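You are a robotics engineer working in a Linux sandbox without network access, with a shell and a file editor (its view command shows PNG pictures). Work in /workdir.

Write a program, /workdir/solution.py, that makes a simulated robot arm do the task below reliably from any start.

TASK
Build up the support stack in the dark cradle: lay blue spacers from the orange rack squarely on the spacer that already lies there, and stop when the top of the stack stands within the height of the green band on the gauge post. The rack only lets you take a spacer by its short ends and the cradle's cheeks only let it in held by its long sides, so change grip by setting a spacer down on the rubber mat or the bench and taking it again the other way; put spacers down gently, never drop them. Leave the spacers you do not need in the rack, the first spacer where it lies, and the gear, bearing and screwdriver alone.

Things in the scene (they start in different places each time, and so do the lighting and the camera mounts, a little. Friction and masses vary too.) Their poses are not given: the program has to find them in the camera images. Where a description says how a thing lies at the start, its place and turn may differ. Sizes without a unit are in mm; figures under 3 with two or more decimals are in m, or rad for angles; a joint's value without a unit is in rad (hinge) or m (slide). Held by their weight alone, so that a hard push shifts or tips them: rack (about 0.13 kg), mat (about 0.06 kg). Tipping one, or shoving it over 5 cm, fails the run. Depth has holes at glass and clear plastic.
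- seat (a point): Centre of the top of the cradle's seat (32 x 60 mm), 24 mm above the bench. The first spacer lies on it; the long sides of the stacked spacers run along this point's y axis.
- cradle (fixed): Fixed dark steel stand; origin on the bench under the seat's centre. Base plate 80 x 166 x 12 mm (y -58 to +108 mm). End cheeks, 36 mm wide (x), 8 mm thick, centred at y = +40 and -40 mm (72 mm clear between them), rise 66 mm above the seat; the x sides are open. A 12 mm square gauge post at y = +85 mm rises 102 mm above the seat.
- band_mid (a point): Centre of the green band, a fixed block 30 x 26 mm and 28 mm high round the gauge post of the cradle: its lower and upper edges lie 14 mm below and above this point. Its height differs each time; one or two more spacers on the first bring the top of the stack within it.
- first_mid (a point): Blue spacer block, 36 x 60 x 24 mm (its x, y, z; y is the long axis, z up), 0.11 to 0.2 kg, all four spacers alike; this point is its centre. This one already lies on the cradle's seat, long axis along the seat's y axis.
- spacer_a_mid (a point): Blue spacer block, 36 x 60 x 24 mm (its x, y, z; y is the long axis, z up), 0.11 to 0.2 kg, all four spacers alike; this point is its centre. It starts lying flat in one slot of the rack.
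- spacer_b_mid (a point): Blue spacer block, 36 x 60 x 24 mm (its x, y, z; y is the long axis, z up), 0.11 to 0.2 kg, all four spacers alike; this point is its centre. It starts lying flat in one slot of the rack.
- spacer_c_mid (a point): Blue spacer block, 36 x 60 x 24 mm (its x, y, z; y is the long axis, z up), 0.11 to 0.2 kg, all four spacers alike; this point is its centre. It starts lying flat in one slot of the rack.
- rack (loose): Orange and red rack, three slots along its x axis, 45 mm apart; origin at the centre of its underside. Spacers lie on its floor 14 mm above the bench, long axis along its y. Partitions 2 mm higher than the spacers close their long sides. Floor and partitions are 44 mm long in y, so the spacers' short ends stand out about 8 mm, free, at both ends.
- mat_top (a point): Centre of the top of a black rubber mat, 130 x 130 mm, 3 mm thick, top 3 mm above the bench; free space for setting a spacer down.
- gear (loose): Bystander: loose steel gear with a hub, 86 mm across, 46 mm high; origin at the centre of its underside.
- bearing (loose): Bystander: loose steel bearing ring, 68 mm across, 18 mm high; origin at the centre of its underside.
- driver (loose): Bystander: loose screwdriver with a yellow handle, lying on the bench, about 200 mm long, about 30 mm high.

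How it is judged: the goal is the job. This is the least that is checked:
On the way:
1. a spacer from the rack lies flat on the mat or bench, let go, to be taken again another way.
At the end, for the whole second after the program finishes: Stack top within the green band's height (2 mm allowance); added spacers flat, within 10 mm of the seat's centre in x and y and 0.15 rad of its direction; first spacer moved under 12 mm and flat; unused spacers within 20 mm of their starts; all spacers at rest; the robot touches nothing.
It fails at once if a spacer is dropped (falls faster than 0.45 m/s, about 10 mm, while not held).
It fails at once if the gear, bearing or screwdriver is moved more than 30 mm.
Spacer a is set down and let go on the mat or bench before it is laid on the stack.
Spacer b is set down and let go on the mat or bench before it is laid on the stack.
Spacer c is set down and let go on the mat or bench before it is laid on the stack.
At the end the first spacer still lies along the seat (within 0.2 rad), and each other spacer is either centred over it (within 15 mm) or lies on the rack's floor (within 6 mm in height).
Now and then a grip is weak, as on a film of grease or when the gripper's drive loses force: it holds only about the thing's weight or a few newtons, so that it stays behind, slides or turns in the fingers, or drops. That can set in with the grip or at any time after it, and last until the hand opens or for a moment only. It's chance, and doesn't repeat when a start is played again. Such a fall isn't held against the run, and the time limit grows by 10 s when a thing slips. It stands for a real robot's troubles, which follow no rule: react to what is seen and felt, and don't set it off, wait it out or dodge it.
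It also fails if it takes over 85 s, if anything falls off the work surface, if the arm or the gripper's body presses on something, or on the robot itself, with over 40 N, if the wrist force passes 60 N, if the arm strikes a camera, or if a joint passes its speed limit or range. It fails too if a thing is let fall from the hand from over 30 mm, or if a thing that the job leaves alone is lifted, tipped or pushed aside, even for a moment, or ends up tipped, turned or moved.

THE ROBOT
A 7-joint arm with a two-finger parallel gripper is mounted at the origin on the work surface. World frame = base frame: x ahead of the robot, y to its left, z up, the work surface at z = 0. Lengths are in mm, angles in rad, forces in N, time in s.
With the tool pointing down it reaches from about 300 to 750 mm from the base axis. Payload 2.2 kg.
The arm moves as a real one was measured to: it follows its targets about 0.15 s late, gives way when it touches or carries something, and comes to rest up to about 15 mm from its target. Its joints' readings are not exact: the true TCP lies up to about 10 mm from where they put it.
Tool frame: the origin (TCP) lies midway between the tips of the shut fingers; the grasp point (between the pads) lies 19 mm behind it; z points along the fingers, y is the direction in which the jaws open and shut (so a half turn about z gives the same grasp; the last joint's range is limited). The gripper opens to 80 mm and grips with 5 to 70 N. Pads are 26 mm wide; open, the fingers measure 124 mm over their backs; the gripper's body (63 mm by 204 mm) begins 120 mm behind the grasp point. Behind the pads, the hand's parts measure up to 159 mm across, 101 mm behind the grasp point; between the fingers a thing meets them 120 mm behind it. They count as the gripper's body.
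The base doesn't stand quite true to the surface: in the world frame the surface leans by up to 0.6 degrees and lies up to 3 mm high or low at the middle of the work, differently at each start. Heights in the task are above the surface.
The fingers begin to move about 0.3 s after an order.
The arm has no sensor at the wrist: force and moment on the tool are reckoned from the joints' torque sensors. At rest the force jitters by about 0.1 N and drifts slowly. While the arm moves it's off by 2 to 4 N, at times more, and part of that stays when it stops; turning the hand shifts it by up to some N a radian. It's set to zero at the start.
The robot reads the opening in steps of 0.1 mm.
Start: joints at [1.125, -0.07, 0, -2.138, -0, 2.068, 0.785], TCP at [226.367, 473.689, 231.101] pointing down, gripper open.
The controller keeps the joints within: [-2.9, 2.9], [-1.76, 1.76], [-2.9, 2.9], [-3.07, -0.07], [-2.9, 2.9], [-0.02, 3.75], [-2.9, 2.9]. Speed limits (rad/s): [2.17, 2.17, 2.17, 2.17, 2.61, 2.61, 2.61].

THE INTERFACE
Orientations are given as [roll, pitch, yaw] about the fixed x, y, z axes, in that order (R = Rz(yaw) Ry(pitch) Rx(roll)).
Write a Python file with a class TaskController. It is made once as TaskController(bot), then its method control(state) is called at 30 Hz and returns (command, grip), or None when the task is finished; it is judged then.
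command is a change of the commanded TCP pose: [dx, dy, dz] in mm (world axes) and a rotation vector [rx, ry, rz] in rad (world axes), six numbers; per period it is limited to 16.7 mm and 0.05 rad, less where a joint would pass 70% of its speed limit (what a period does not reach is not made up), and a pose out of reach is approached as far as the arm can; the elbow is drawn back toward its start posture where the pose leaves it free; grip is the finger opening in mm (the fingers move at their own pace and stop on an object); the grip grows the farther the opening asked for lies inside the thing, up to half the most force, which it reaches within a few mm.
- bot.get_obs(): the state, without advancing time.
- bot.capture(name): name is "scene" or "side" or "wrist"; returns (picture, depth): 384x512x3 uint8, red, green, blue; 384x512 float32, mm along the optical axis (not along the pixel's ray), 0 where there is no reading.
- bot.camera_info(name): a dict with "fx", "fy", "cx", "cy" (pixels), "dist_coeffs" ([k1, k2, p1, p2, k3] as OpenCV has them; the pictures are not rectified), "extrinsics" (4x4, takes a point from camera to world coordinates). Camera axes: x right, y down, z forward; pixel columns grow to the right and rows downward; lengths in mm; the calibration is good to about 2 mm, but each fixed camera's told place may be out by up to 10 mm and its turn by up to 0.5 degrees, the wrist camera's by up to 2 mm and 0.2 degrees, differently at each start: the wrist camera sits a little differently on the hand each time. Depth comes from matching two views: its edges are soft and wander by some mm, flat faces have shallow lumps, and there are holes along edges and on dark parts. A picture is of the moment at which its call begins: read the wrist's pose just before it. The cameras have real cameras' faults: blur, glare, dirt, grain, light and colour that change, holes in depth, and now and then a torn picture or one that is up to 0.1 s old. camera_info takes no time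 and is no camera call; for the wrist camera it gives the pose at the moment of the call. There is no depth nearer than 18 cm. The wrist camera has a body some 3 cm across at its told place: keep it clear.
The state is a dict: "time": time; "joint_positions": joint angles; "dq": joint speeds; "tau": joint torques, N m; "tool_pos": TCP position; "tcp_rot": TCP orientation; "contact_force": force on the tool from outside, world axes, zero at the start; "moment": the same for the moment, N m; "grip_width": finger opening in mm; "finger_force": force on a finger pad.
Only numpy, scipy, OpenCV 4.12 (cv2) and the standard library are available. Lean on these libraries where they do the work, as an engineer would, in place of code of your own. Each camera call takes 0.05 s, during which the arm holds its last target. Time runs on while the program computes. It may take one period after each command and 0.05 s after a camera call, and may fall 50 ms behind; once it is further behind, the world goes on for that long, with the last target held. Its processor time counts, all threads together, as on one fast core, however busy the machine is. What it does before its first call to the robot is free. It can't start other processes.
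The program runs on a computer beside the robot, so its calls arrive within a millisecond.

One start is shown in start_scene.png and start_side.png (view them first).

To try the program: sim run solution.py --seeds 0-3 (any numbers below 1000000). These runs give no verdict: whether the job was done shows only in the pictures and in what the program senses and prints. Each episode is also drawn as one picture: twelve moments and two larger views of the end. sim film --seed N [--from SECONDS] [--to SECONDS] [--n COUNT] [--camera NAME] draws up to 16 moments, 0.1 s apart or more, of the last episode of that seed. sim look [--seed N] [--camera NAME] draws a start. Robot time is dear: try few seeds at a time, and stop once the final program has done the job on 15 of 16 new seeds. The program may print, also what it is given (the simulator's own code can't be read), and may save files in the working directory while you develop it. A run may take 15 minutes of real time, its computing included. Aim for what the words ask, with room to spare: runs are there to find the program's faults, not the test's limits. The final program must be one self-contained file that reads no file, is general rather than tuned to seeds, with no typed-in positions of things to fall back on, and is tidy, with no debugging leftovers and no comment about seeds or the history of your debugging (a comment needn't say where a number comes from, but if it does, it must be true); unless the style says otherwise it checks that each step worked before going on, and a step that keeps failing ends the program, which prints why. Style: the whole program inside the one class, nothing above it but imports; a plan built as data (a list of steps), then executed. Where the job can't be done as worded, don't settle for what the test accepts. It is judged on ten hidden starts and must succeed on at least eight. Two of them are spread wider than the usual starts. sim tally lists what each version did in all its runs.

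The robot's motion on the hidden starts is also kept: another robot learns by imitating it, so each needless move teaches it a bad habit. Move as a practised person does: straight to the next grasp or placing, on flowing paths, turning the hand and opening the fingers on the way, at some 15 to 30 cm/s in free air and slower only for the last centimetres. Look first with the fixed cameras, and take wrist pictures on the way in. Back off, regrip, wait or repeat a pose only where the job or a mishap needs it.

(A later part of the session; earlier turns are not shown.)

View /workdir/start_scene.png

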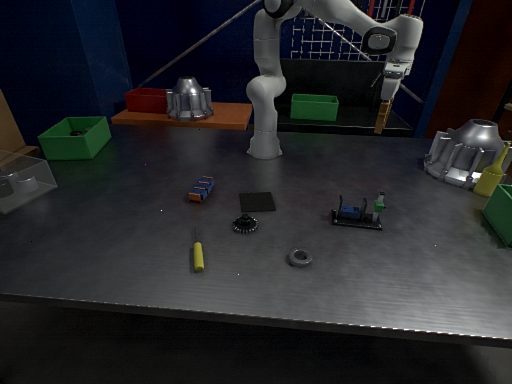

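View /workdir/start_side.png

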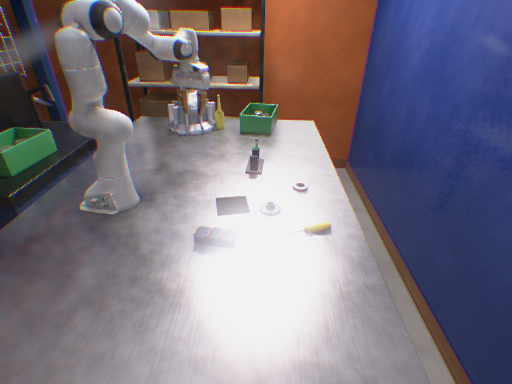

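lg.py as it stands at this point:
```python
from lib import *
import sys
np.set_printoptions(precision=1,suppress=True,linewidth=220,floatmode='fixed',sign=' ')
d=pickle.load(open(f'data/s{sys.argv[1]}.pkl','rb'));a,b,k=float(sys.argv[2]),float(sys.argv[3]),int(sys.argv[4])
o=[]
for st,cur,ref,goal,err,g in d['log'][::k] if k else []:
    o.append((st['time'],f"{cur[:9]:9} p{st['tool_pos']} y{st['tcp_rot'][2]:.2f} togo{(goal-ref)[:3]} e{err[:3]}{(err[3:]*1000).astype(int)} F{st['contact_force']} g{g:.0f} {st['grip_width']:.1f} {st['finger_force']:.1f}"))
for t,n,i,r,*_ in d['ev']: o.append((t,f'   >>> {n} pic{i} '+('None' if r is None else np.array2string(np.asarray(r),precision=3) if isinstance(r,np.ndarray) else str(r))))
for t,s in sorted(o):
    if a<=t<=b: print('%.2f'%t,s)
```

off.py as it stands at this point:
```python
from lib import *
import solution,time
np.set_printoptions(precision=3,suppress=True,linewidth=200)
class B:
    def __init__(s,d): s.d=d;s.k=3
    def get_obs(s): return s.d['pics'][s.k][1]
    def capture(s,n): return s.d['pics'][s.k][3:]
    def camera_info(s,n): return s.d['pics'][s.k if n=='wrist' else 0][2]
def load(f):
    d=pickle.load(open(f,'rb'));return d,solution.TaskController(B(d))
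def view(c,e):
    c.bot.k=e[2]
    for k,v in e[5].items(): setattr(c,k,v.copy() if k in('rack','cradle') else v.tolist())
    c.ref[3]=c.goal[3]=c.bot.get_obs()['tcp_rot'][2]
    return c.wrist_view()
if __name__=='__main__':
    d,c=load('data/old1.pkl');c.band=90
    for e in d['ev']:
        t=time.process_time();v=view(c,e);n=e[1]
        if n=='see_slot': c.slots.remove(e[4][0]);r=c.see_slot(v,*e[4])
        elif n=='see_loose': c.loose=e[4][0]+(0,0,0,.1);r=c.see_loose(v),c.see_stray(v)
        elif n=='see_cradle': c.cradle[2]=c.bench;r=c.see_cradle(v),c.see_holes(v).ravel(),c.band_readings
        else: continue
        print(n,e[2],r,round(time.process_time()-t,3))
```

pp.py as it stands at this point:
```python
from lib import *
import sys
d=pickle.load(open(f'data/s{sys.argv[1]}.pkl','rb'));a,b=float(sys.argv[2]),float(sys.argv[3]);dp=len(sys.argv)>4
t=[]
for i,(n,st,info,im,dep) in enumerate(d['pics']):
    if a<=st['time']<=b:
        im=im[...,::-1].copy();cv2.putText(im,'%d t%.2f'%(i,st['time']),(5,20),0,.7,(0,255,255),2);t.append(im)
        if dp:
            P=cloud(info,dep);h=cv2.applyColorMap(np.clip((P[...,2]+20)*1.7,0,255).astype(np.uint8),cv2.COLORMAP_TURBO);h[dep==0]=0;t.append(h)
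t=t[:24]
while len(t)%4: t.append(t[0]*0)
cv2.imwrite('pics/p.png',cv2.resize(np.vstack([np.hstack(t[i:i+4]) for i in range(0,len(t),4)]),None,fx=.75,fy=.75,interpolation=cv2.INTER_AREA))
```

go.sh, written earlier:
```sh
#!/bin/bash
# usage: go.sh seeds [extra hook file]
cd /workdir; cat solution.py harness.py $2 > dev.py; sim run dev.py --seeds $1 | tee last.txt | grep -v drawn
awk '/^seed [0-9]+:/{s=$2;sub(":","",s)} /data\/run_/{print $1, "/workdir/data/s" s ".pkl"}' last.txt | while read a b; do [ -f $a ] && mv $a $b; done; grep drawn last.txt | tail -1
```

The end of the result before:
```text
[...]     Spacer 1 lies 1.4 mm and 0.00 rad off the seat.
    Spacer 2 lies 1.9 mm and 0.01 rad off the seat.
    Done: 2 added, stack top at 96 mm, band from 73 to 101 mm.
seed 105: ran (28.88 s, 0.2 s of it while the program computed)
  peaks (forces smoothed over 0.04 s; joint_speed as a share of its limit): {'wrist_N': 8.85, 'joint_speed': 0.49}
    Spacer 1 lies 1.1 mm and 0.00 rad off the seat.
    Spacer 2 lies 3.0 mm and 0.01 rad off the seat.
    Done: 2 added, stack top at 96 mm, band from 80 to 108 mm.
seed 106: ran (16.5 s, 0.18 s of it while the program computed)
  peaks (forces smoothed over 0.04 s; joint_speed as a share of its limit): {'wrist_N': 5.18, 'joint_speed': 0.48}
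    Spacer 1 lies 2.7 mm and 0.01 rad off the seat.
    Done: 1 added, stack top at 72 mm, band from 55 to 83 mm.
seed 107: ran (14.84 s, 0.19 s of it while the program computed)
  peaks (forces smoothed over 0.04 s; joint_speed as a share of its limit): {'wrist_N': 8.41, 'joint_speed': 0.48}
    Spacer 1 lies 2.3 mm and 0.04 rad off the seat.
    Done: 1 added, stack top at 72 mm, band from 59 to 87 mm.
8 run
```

```bash
cd /workdir; sim run solution.py --seeds 108-115 | tee r2.txt | grep -v -e printed -e drawn; cat > mont.py <<'E'
import cv2,numpy as np,sys,re
for f,o in zip(sys.argv[1:],('p','p1')):
    t=[]
    for s,p in re.findall(r'seed (\d+) drawn, picture: (\S+)',open(f).read()):
        im=cv2.imread(p)[675:];a=np.hstack([im[:,120:450],cv2.resize(im[130:330,760:1060],None,fx=2.25,fy=2.25,interpolation=cv2.INTER_CUBIC)]);cv2.putText(a,s,(5,25),0,.8,(0,255,255),2);t.append(a)
    print(len(t));cv2.imwrite(f'pics/{o}.png',np.vstack([np.hstack(t[i:i+2]) for i in range(0,len(t)-1,2)]))
E
python3 mont.py r1.txt r2.txt
```

View /workdir/pics/p.png

View /workdir/pics/p1.png

```text
seed 108: ran (27.93 s, 0.2 s of it while the program computed)
  peaks (forces smoothed over 0.04 s; joint_speed as a share of its limit): {'wrist_N': 10.42, 'joint_speed': 0.49}
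    Spacer 1 lies 0.2 mm and 0.00 rad off the seat.
    Spacer 2 lies 1.3 mm and 0.02 rad off the seat.
    Done: 2 added, stack top at 96 mm, band from 74 to 102 mm.
seed 109: ran (29.89 s, 0.21 s of it while the program computed)
  peaks (forces smoothed over 0.04 s; joint_speed as a share of its limit): {'wrist_N': 9.41, 'joint_speed': 0.48}
    Spacer 1 lies 1.6 mm and 0.00 rad off the seat.
    Spacer 2 lies 2.2 mm and 0.00 rad off the seat.
    Done: 2 added, stack top at 96 mm, band from 73 to 101 mm.
seed 110: ran (16.02 s, 0.2 s of it while the program computed)
  peaks (forces smoothed over 0.04 s; joint_speed as a share of its limit): {'wrist_N': 6.66, 'joint_speed': 0.48}
    Spacer 1 lies 1.1 mm and 0.01 rad off the seat.
    Done: 1 added, stack top at 72 mm, band from 62 to 90 mm.
seed 111: ran (28.85 s, 0.2 s of it while the program computed)
  peaks (forces smoothed over 0.04 s; joint_speed as a share of its limit): {'wrist_N': 9.11, 'joint_speed': 0.49}
    Spacer 1 lies 1.1 mm and 0.02 rad off the seat.
    Spacer 2 lies 2.4 mm and 0.02 rad off the seat.
    Done: 2 added, stack top at 96 mm, band from 80 to 108 mm.
seed 112: ran (28.16 s, 0.21 s of it while the program computed)
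  peaks (forces smoothed over 0.04 s; joint_speed as a share of its limit): {'wrist_N': 8.41, 'joint_speed': 0.5}
    Spacer 1 lies 1.0 mm and 0.01 rad off the seat.
    Spacer 2 lies 0.8 mm and 0.01 rad off the seat.
    Done: 2 added, stack top at 96 mm, band from 84 to 112 mm.
seed 113: ran (3.55 s, 0.92 s of it while the program computed)
  peaks (forces smoothed over 0.04 s; joint_speed as a share of its limit): {'wrist_N': 0.03, 'joint_speed': 0.0}
    0.6 s, survey: cannot find the cradle
    1.2 s, survey: cannot find the cradle
    1.7 s, survey: cannot find the cradle
    2.2 s, survey: cannot find the cradle
    Giving up: survey has failed 4 times.
seed 114: ran (16.18 s, 0.2 s of it while the program computed)
  peaks (forces smoothed over 0.04 s; joint_speed as a share of its limit): {'wrist_N': 6.84, 'joint_speed': 0.48}
    Spacer 1 lies 5.7 mm and 0.02 rad off the seat.
    Done: 1 added, stack top at 72 mm, band from 53 to 81 mm.
seed 115: ran (20.76 s, 0.21 s of it while the program computed)
  peaks (forces smoothed over 0.04 s; joint_speed as a share of its limit): {'wrist_N': 13.86, 'joint_speed': 0.46}
    11.0 s, lay_on_stack: the spacer has moved in the fingers
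    Spacer 1 lies 1.7 mm and 0.01 rad off the seat.
    Done: 1 added, stack top at 72 mm, band from 60 to 88 mm.
8 run
8
8
```

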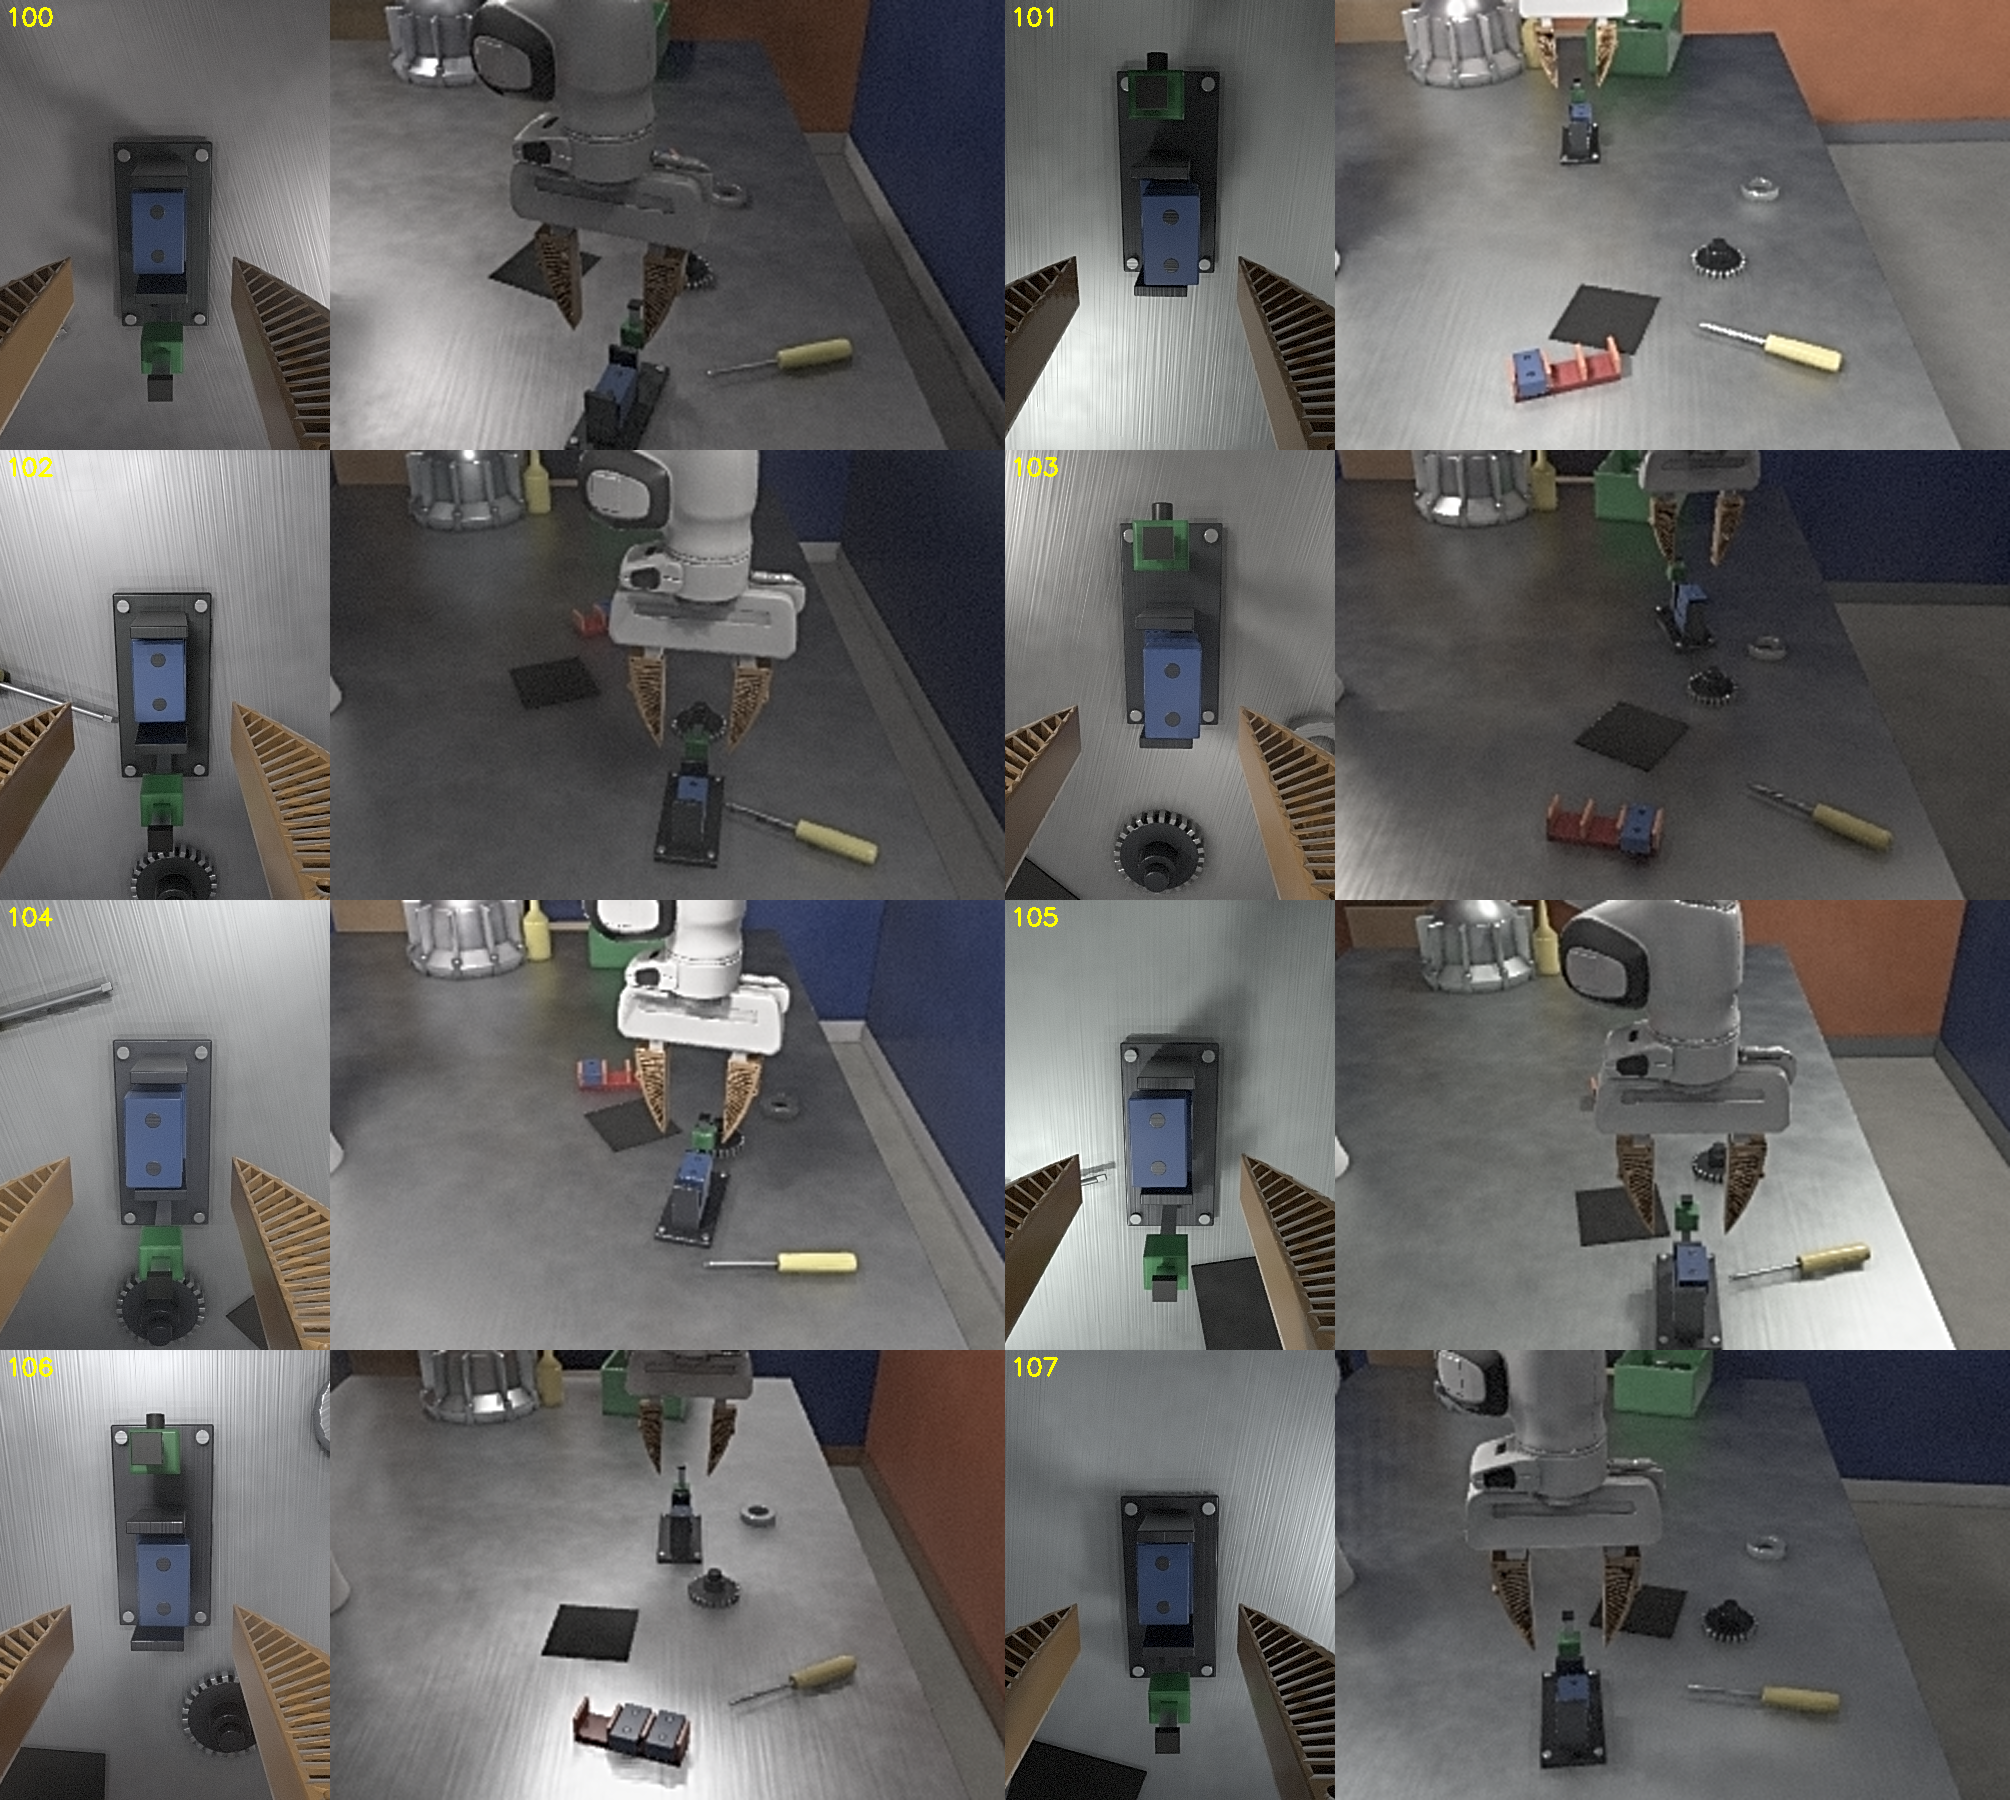

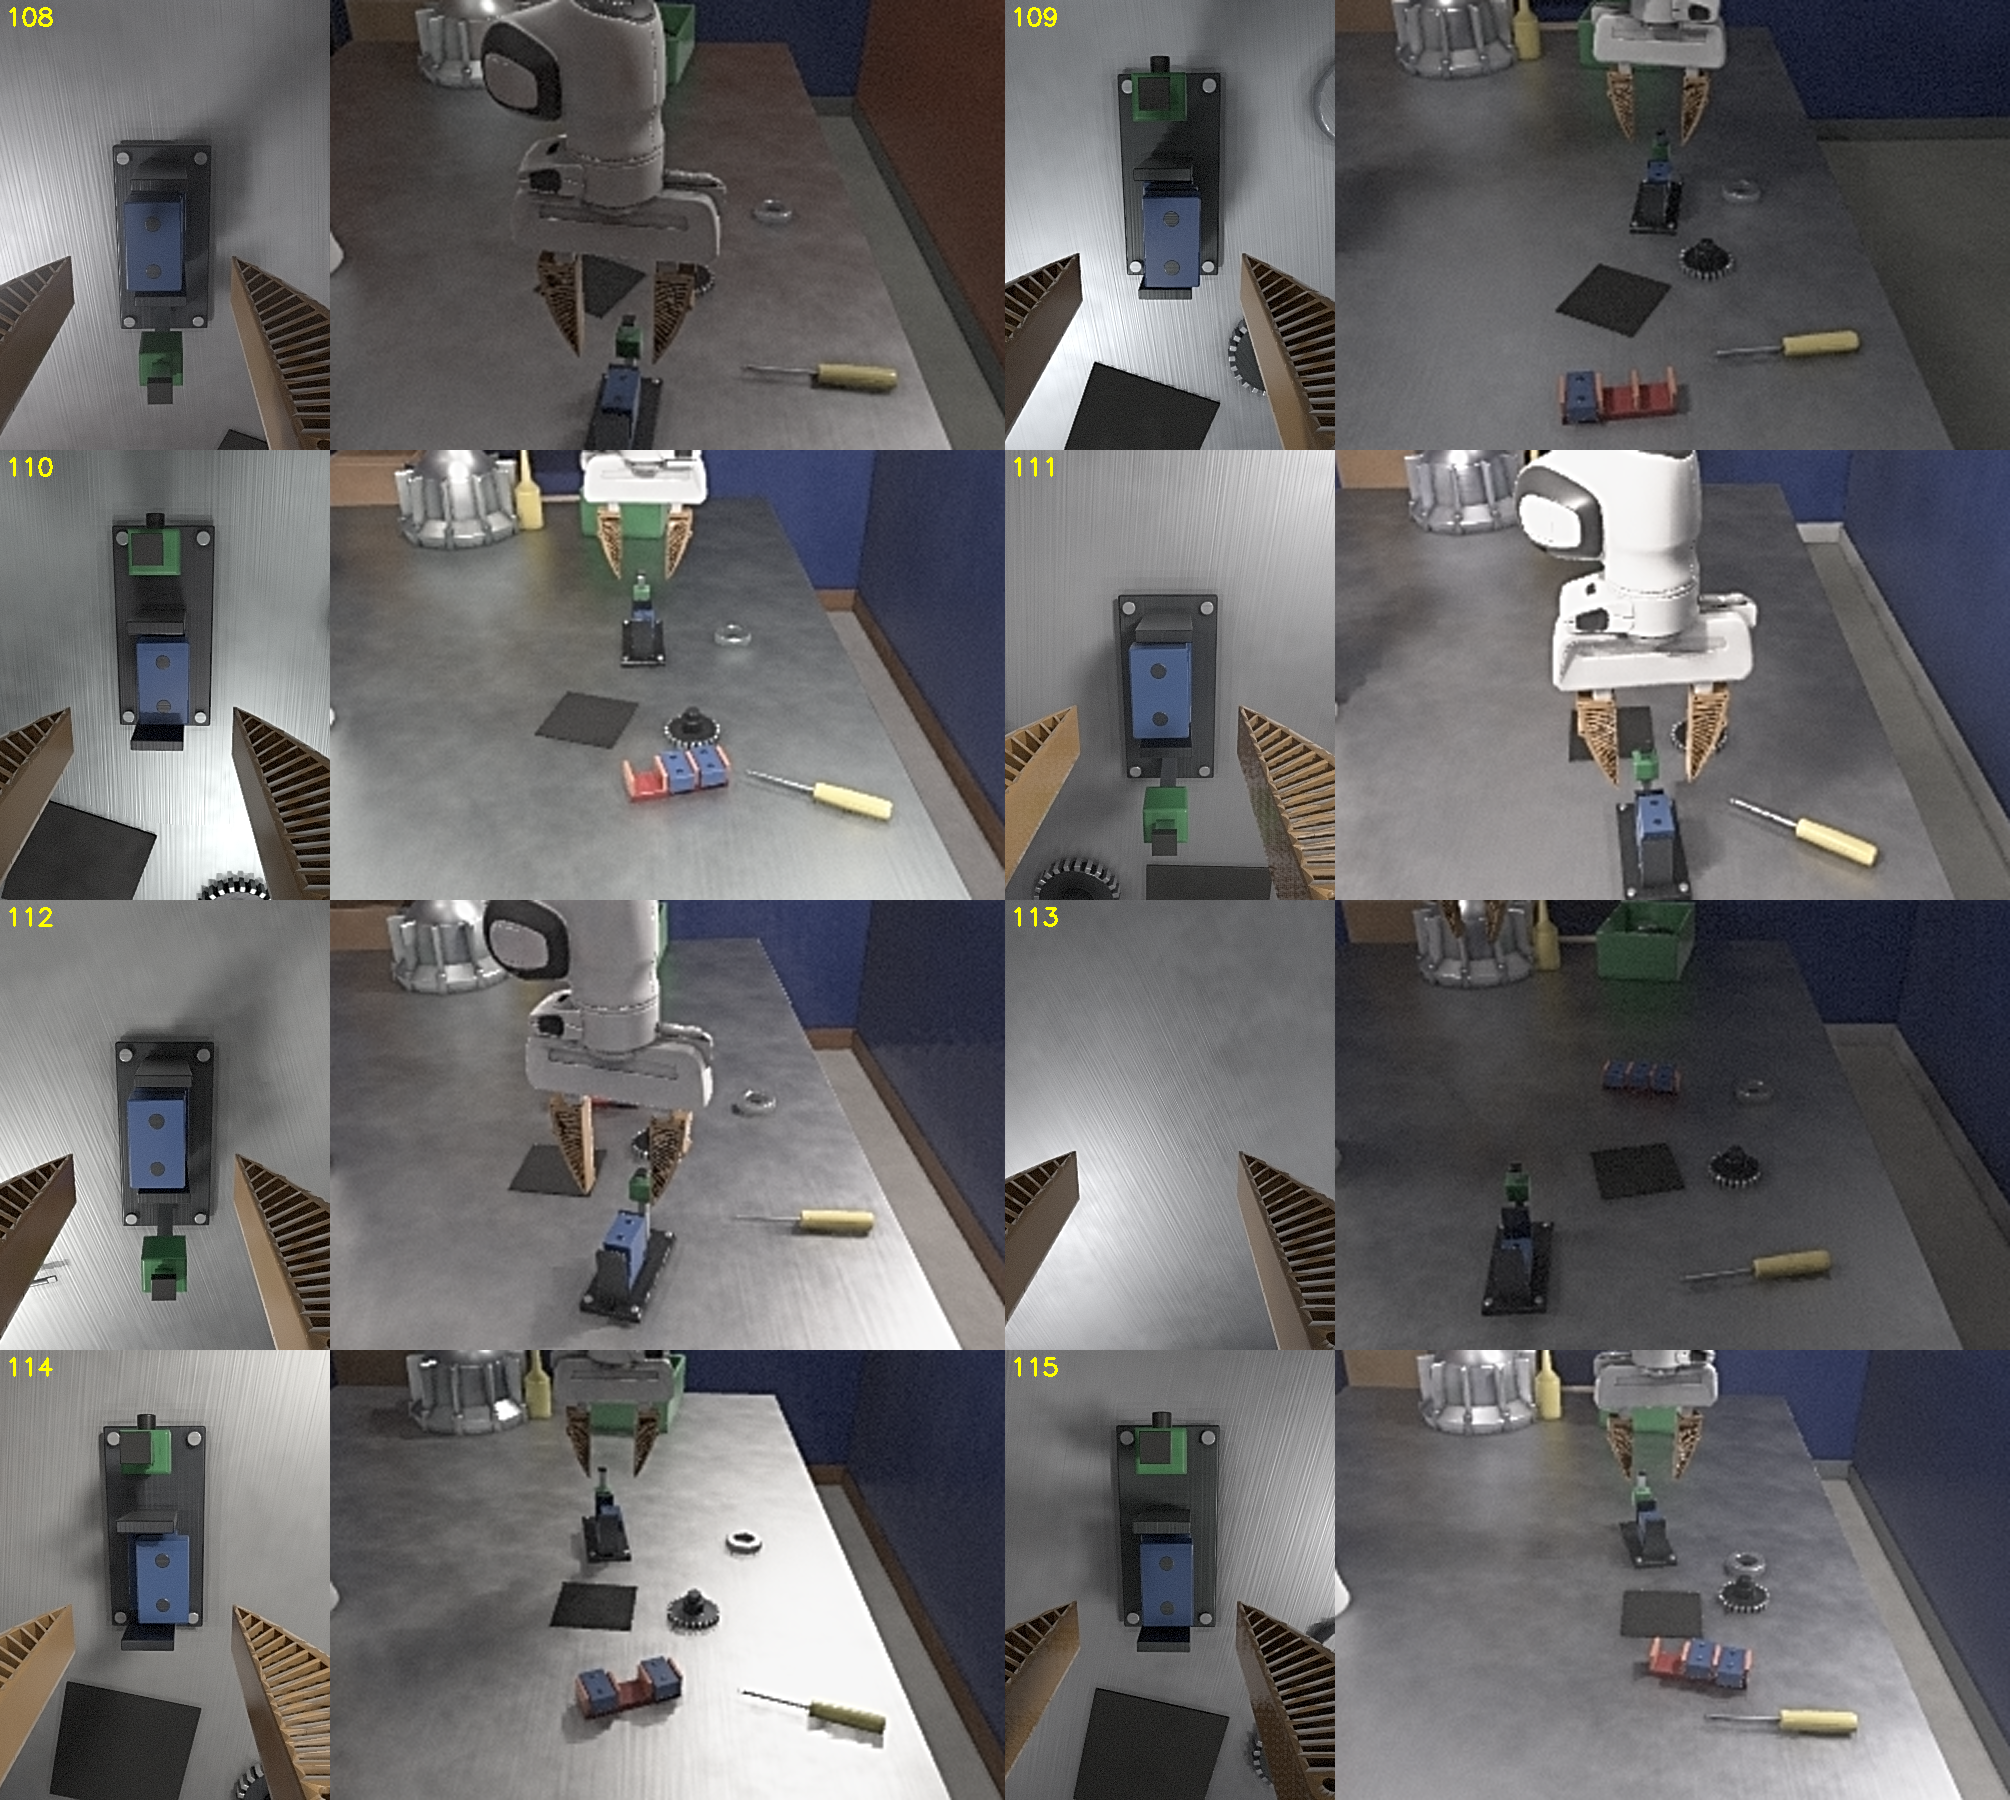

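```bash
cd /workdir; cp solution.py v1.py; ./go.sh 113,114; python3 lg.py 114 10.5 15 3 | cut -c1-190;  python3 - <<'E'
from off import *
d,c=load('data/s113.pkl');t=[]
for k,(x0,y0) in ((0,(130,150)),(3,(180,190))):
    n,st,info,im,dep=d['pics'][k];P=cloud(info,dep);h=cv2.applyColorMap(np.clip((P[...,2]+20)*2,0,255).astype(np.uint8),cv2.COLORMAP_TURBO);h[dep==0]=0
    t.append(cv2.resize(np.hstack([a[y0:y0+90,x0:x0+130] for a in (cv2.convertScaleAbs(im[...,::-1].copy(),alpha=2),h)]),None,fx=5,fy=5,interpolation=0))
cv2.imwrite('pics/p1.png',np.vstack(t))
E
python3 pp.py 114 9.5 16 d
```

View /workdir/pics/p1.png

View /workdir/pics/p.png

```text
seed 113: ran (3.54 s, 0.91 s of it while the program computed)
  peaks (forces smoothed over 0.04 s; joint_speed as a share of its limit): {'wrist_N': 0.03, 'joint_speed': 0.0}
  printed:
    0.6 s, survey: cannot find the cradle
    1.1 s, survey: cannot find the cradle
    1.7 s, survey: cannot find the cradle
    2.2 s, survey: cannot find the cradle
    Giving up: survey has failed 4 times.
    /workdir/data/run_200093.pkl band [] t 2.2 
seed 114: ran (16.18 s, 0.2 s of it while the program computed)
  peaks (forces smoothed over 0.04 s; joint_speed as a share of its limit): {'wrist_N': 6.84, 'joint_speed': 0.48}
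  printed:
    Spacer 1 lies 5.7 mm and 0.02 rad off the seat.
    Done: 1 added, stack top at 72 mm, band from 53 to 81 mm.
    /workdir/data/run_202638.pkl band [66.65] t 14.9 td 1.0 | td -0.0 | top [ 5.7 -0.1] z0.2 a0.022
2 run
seed 114 drawn, picture: /workdir/pics/film_58_114.png
10.50 grasp     p[ 495.6   27.9    8.7] y1.88 togo[ 0.0  0.0 -0.0] e[-7.5 -0.5  1.8][-3  0  8] F[-2.0  0.7 -1.1] g24 46.7 0.4
10.60 grasp     p[ 495.4   27.8    8.6] y1.88 togo[ 0.0  0.0 -0.0] e[-7.3 -0.5  1.8][-3  0  8] F[-4.1  0.3  1.1] g24 37.0 1.2
10.72    >>> see_holes pic8 None
10.75 lay_on_st p[ 495.3   27.8    8.6] y1.88 togo[   4.1  203.3  125.0] e[-7.2 -0.4  2.9][-3  0  8] F[-2.1  1.0 -0.7] g24 33.9 35.0
10.85 lay_on_st p[ 495.2   27.9    8.9] y1.88 togo[   4.1  199.7  114.7] e[-7.1  0.6  7.3][-4  0  8] F[-1.8  1.1 -3.5] g24 33.9 35.0
10.95 lay_on_st p[ 493.8   28.3   12.4] y1.88 togo[   3.9  190.3   98.4] e[-5.5  4.2 13.6][-9  0  7] F[-0.7  1.0 -5.1] g24 33.9 35.0
11.05 lay_on_st p[ 490.3   30.9   23.8] y1.89 togo[   3.5  174.1   79.4] e[-1.9 10.9 17.2][-22  -1   0] F[-0.1  0.7 -4.4] g24 33.9 35.0
11.15 lay_on_st p[ 487.1   38.4   43.7] y1.88 togo[   3.1  152.0   60.4] e[  1.6  18.8  15.0][-29  -5  -7] F[ 0.9  0.6 -2.6] g24 33.9 35.0
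11.25 lay_on_st p[ 483.8   54.4   66.1] y1.86 togo[   2.6  126.2   41.4] e[  5.4  23.6  11.0][-27  -8  -8] F[-0.1  1.1 -1.1] g24 33.9 35.0
11.35 lay_on_st p[ 481.1   78.4   86.6] y1.84 togo[  2.0  99.7  23.7] e[  8.5  23.9   9.2][-21  -8  -3] F[-0.4  0.4 -1.9] g24 33.9 35.0
11.45 lay_on_st p[ 480.9  105.6  104.3] y1.82 togo[ 26.2  46.3   5.3] e[  8.8  22.2   7.8][-14  -5   5] F[ 0.1  0.9 -2.7] g24 33.9 35.0
11.50    >>> see_cradle pic9 [ 517.626  216.909   49.545    1.717]
11.60 lay_on_st p[ 483.5  141.7  122.8] y1.79 togo[ 22.3  24.5   0.5] e[  8.5  24.5   7.3][-15  -3   7] F[ 0.1  2.6 -1.9] g24 33.9 35.0
11.72    >>> see_cradle pic10 [ 518.488  217.695   49.950    1.706]
11.75 lay_on_st p[ 489.3  174.4  133.5] y1.75 togo[ 11.3   6.4   0.0] e[  9.8  21.2   3.6][-10   1  11] F[-0.8  1.3 -0.6] g24 33.9 35.0
11.85 lay_on_st p[ 496.1  195.0  134.9] y1.74 togo[ 3.8  1.6  0.0] e[ 10.3  12.4   3.5][-13   8  12] F[-2.2  0.3 -0.7] g24 33.9 35.0
11.93    >>> see_cradle pic11 [ 518.354  218.701   49.745    1.706]
12.00 lay_on_st p[ 512.7  215.6  133.4] y1.73 togo[  0.0   0.0 -29.0] e[ 2.3  0.0  3.5][-14  19   8] F[-0.0  2.6 -1.9] g24 33.9 35.0
12.10 touch_dow p[ 519.8  219.9  130.4] y1.72 togo[  0.0   0.0 -80.8] e[-2.6 -2.3  0.6][-11  19   0] F[ 0.4  2.2 -1.5] g24 33.9 35.0
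12.20 touch_dow p[ 521.8  221.0  124.1] y1.72 togo[  0.0   0.0 -70.8] e[-3.9 -2.6 -1.7][-9 14 -6] F[ 0.6  3.0 -1.9] g24 33.9 35.0
12.30 touch_dow p[ 520.2  220.5  117.0] y1.71 togo[  0.0   0.0 -60.8] e[-2.0 -1.9 -4.1][ -7   7 -16] F[ 0.6  2.8 -1.2] g24 33.9 35.0
12.40 touch_dow p[ 518.6  219.9  111.0] y1.71 togo[  0.0   0.0 -50.8] e[-0.3 -1.3 -8.0][ -5   0 -24] F[-0.4  2.2 -1.0] g24 33.9 35.0
12.50 touch_dow p[ 519.3  220.0  104.6] y1.71 togo[  0.0   0.0 -40.8] e[ -1.0  -1.3 -11.5][ -3  -3 -22] F[-0.5  1.2 -1.6] g24 33.9 35.0
12.60 touch_dow p[ 519.6  219.4   94.9] y1.71 togo[  0.0   0.0 -30.8] e[ -1.3  -0.7 -11.9][ -1  -4 -18] F[-1.2  2.4 -2.2] g24 33.9 35.0
12.70 touch_dow p[ 518.6  218.4   82.9] y1.71 togo[  0.0   0.0 -22.8] e[-0.3  0.3 -9.5][  0  -5 -14] F[-0.8  1.2 -1.1] g24 33.9 35.0
12.80 touch_dow p[ 517.7  217.8   71.5] y1.71 togo[  0.0   0.0 -18.0] e[ 0.7  0.9 -5.8][ 0 -4 -9] F[-0.5  2.4 -2.2] g24 33.9 35.0
12.90 touch_dow p[ 517.8  218.0   63.9] y1.71 togo[  0.0   0.0 -16.0] e[ 0.6  0.7 -3.2][ 0 -3 -5] F[-0.5  2.1 -1.7] g24 33.9 35.0
13.00 touch_dow p[ 518.6  218.6   61.0] y1.71 togo[  0.0   0.0 -14.0] e[-0.2  0.1 -3.4][ 0 -2 -1] F[ 0.4  2.0 -1.0] g24 33.9 35.0
13.10 touch_dow p[ 518.8  218.7   60.2] y1.71 togo[  0.0   0.0 -12.0] e[-0.5  0.0 -4.9][ 0 -2  0] F[ 0.7  1.8 -0.7] g24 33.9 35.0
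13.20 touch_dow p[ 518.2  218.2   58.5] y1.71 togo[  0.0   0.0 -10.0] e[ 0.1  0.5 -5.3][ 0 -3  0] F[-0.3  2.2 -1.1] g24 33.9 35.0
13.30 touch_dow p[ 517.5  217.7   55.5] y1.71 togo[ 0.0  0.0 -8.0] e[ 0.8  1.0 -4.3][ 0 -4  0] F[-0.5  2.2 -1.3] g24 33.9 35.0
13.40 touch_dow p[ 518.0  217.6   52.9] y1.71 togo[ 0.0  0.0 -6.0] e[ 0.3  1.1 -3.7][ 0 -4  2] F[-0.6  2.2  1.9] g24 33.9 35.0
13.50 release   p[ 518.8  217.7   52.9] y1.71 togo[ 0.0  0.0  0.0] e[-0.4  1.0 -3.9][ 0 -4  4] F[-2.0  1.9  4.0] g80 33.9 35.0
13.60 release   p[ 518.9  217.8   53.0] y1.71 togo[ 0.0  0.0  0.0] e[-0.5  0.9 -2.8][ 0 -4  5] F[-0.8  2.1  1.2] g80 33.9 35.0
13.70 release   p[ 518.9  217.8   52.9] y1.71 togo[ 0.0  0.0  0.0] e[-0.5  0.9 -2.2][-1 -5  5] F[-1.0  2.6  2.9] g80 33.9 35.0
13.80 release   p[ 518.9  217.7   52.8] y1.71 togo[ 0.0  0.0  0.0] e[-0.5  1.0 -2.0][-1 -6  5] F[-1.4  2.3  4.0] g80 35.2 8.7
13.90 check_sta p[ 518.7  217.4   52.6] y1.71 togo[  0.0   0.0  97.5] e[-0.4  1.3 -1.1][-1 -7  5] F[-0.4  2.2 -0.5] g80 43.1 0.0
14.00 check_sta p[ 518.8  217.1   52.6] y1.71 togo[  0.0   0.0  88.2] e[-0.5  1.6  2.9][-1 -8  5] F[ 0.0  2.4 -0.3] g80 52.9 0.0
14.10 check_sta p[ 519.8  217.3   54.6] y1.71 togo[  0.0   0.0  72.8] e[-1.5  1.4  9.9][-1 -7  9] F[-0.4  1.7 -1.7] g80 62.9 0.0
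14.20 check_sta p[ 522.4  218.1   63.3] y1.71 togo[  0.0   0.0  53.9] e[-4.1  0.6 15.4][ 0 -5 19] F[-0.0  2.1 -3.4] g80 72.8 0.0
14.30 check_sta p[ 522.0  217.9   80.4] y1.70 togo[  0.0   0.0  34.9] e[-3.6  0.8 15.6][ 5 -5 18] F[-0.5  1.3 -3.2] g80 79.0 0.0
14.38    >>> see_new_top pic12 [ 516.888  220.143   73.914    0.157]
14.45 check_sta p[ 518.2  217.3  112.7] y1.69 togo[  0.0   0.0  12.5] e[ 0.1  1.4  9.5][14 -6 11] F[ 0.0  1.1 -0.0] g80 80.0 0.0
14.55 check_sta p[ 515.3  216.9  128.4] y1.69 togo[ 0.0  0.0  3.8] e[ 3.0  1.8  7.3][18 -5  6] F[-1.1  1.3 -0.6] g80 80.0 0.0
14.65 check_sta p[ 514.2  216.9  138.8] y1.69 togo[ 0.0  0.0  0.2] e[ 4.1  1.8  6.1][17 -4  3] F[ 0.2  2.4 -0.3] g80 80.0 0.0
14.75 check_sta p[ 515.1  217.3  143.7] y1.69 togo[ 0.0  0.0  0.0] e[ 3.2  1.4  5.7][13 -2  1] F[-0.0  1.7 -1.7] g80 80.0 0.0
14.85 check_sta p[ 516.2  217.5  145.4] y1.70 togo[ 0.0  0.0  0.0] e[ 2.2  1.2  5.6][ 9  0  2] F[-0.5  1.7 -1.4] g80 80.0 0.0
```

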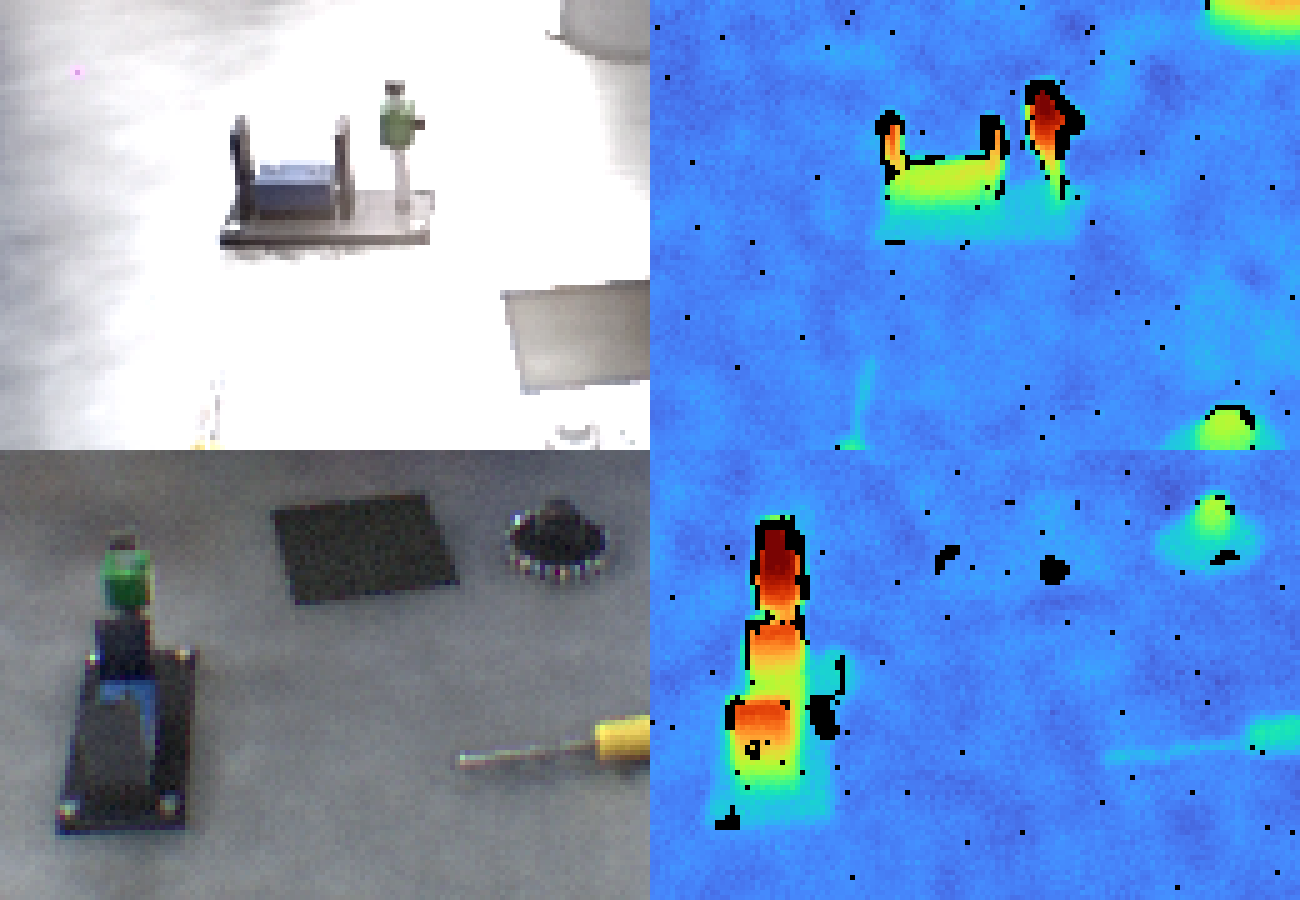

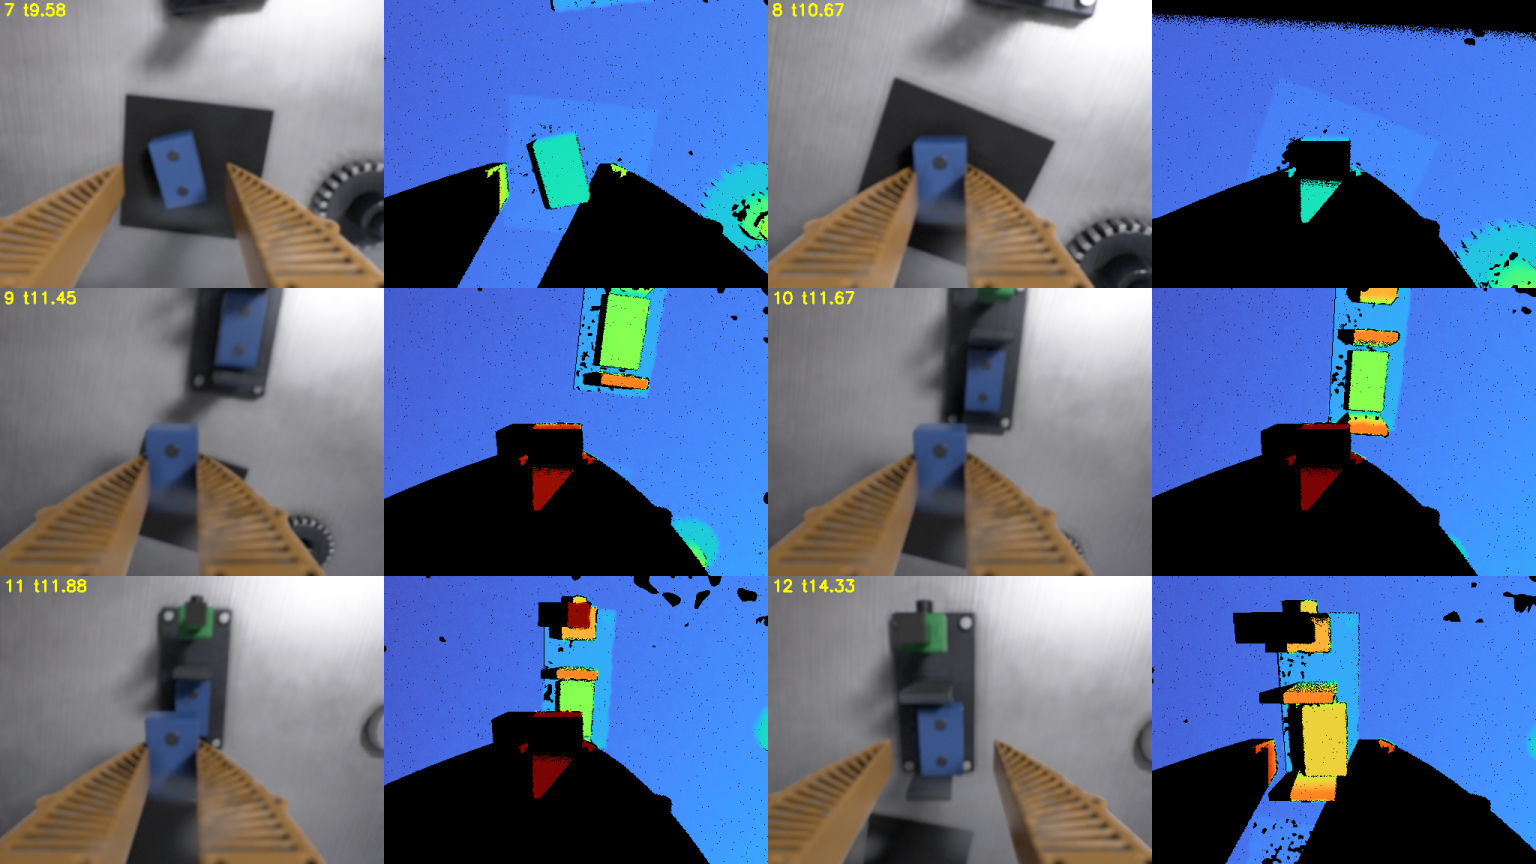

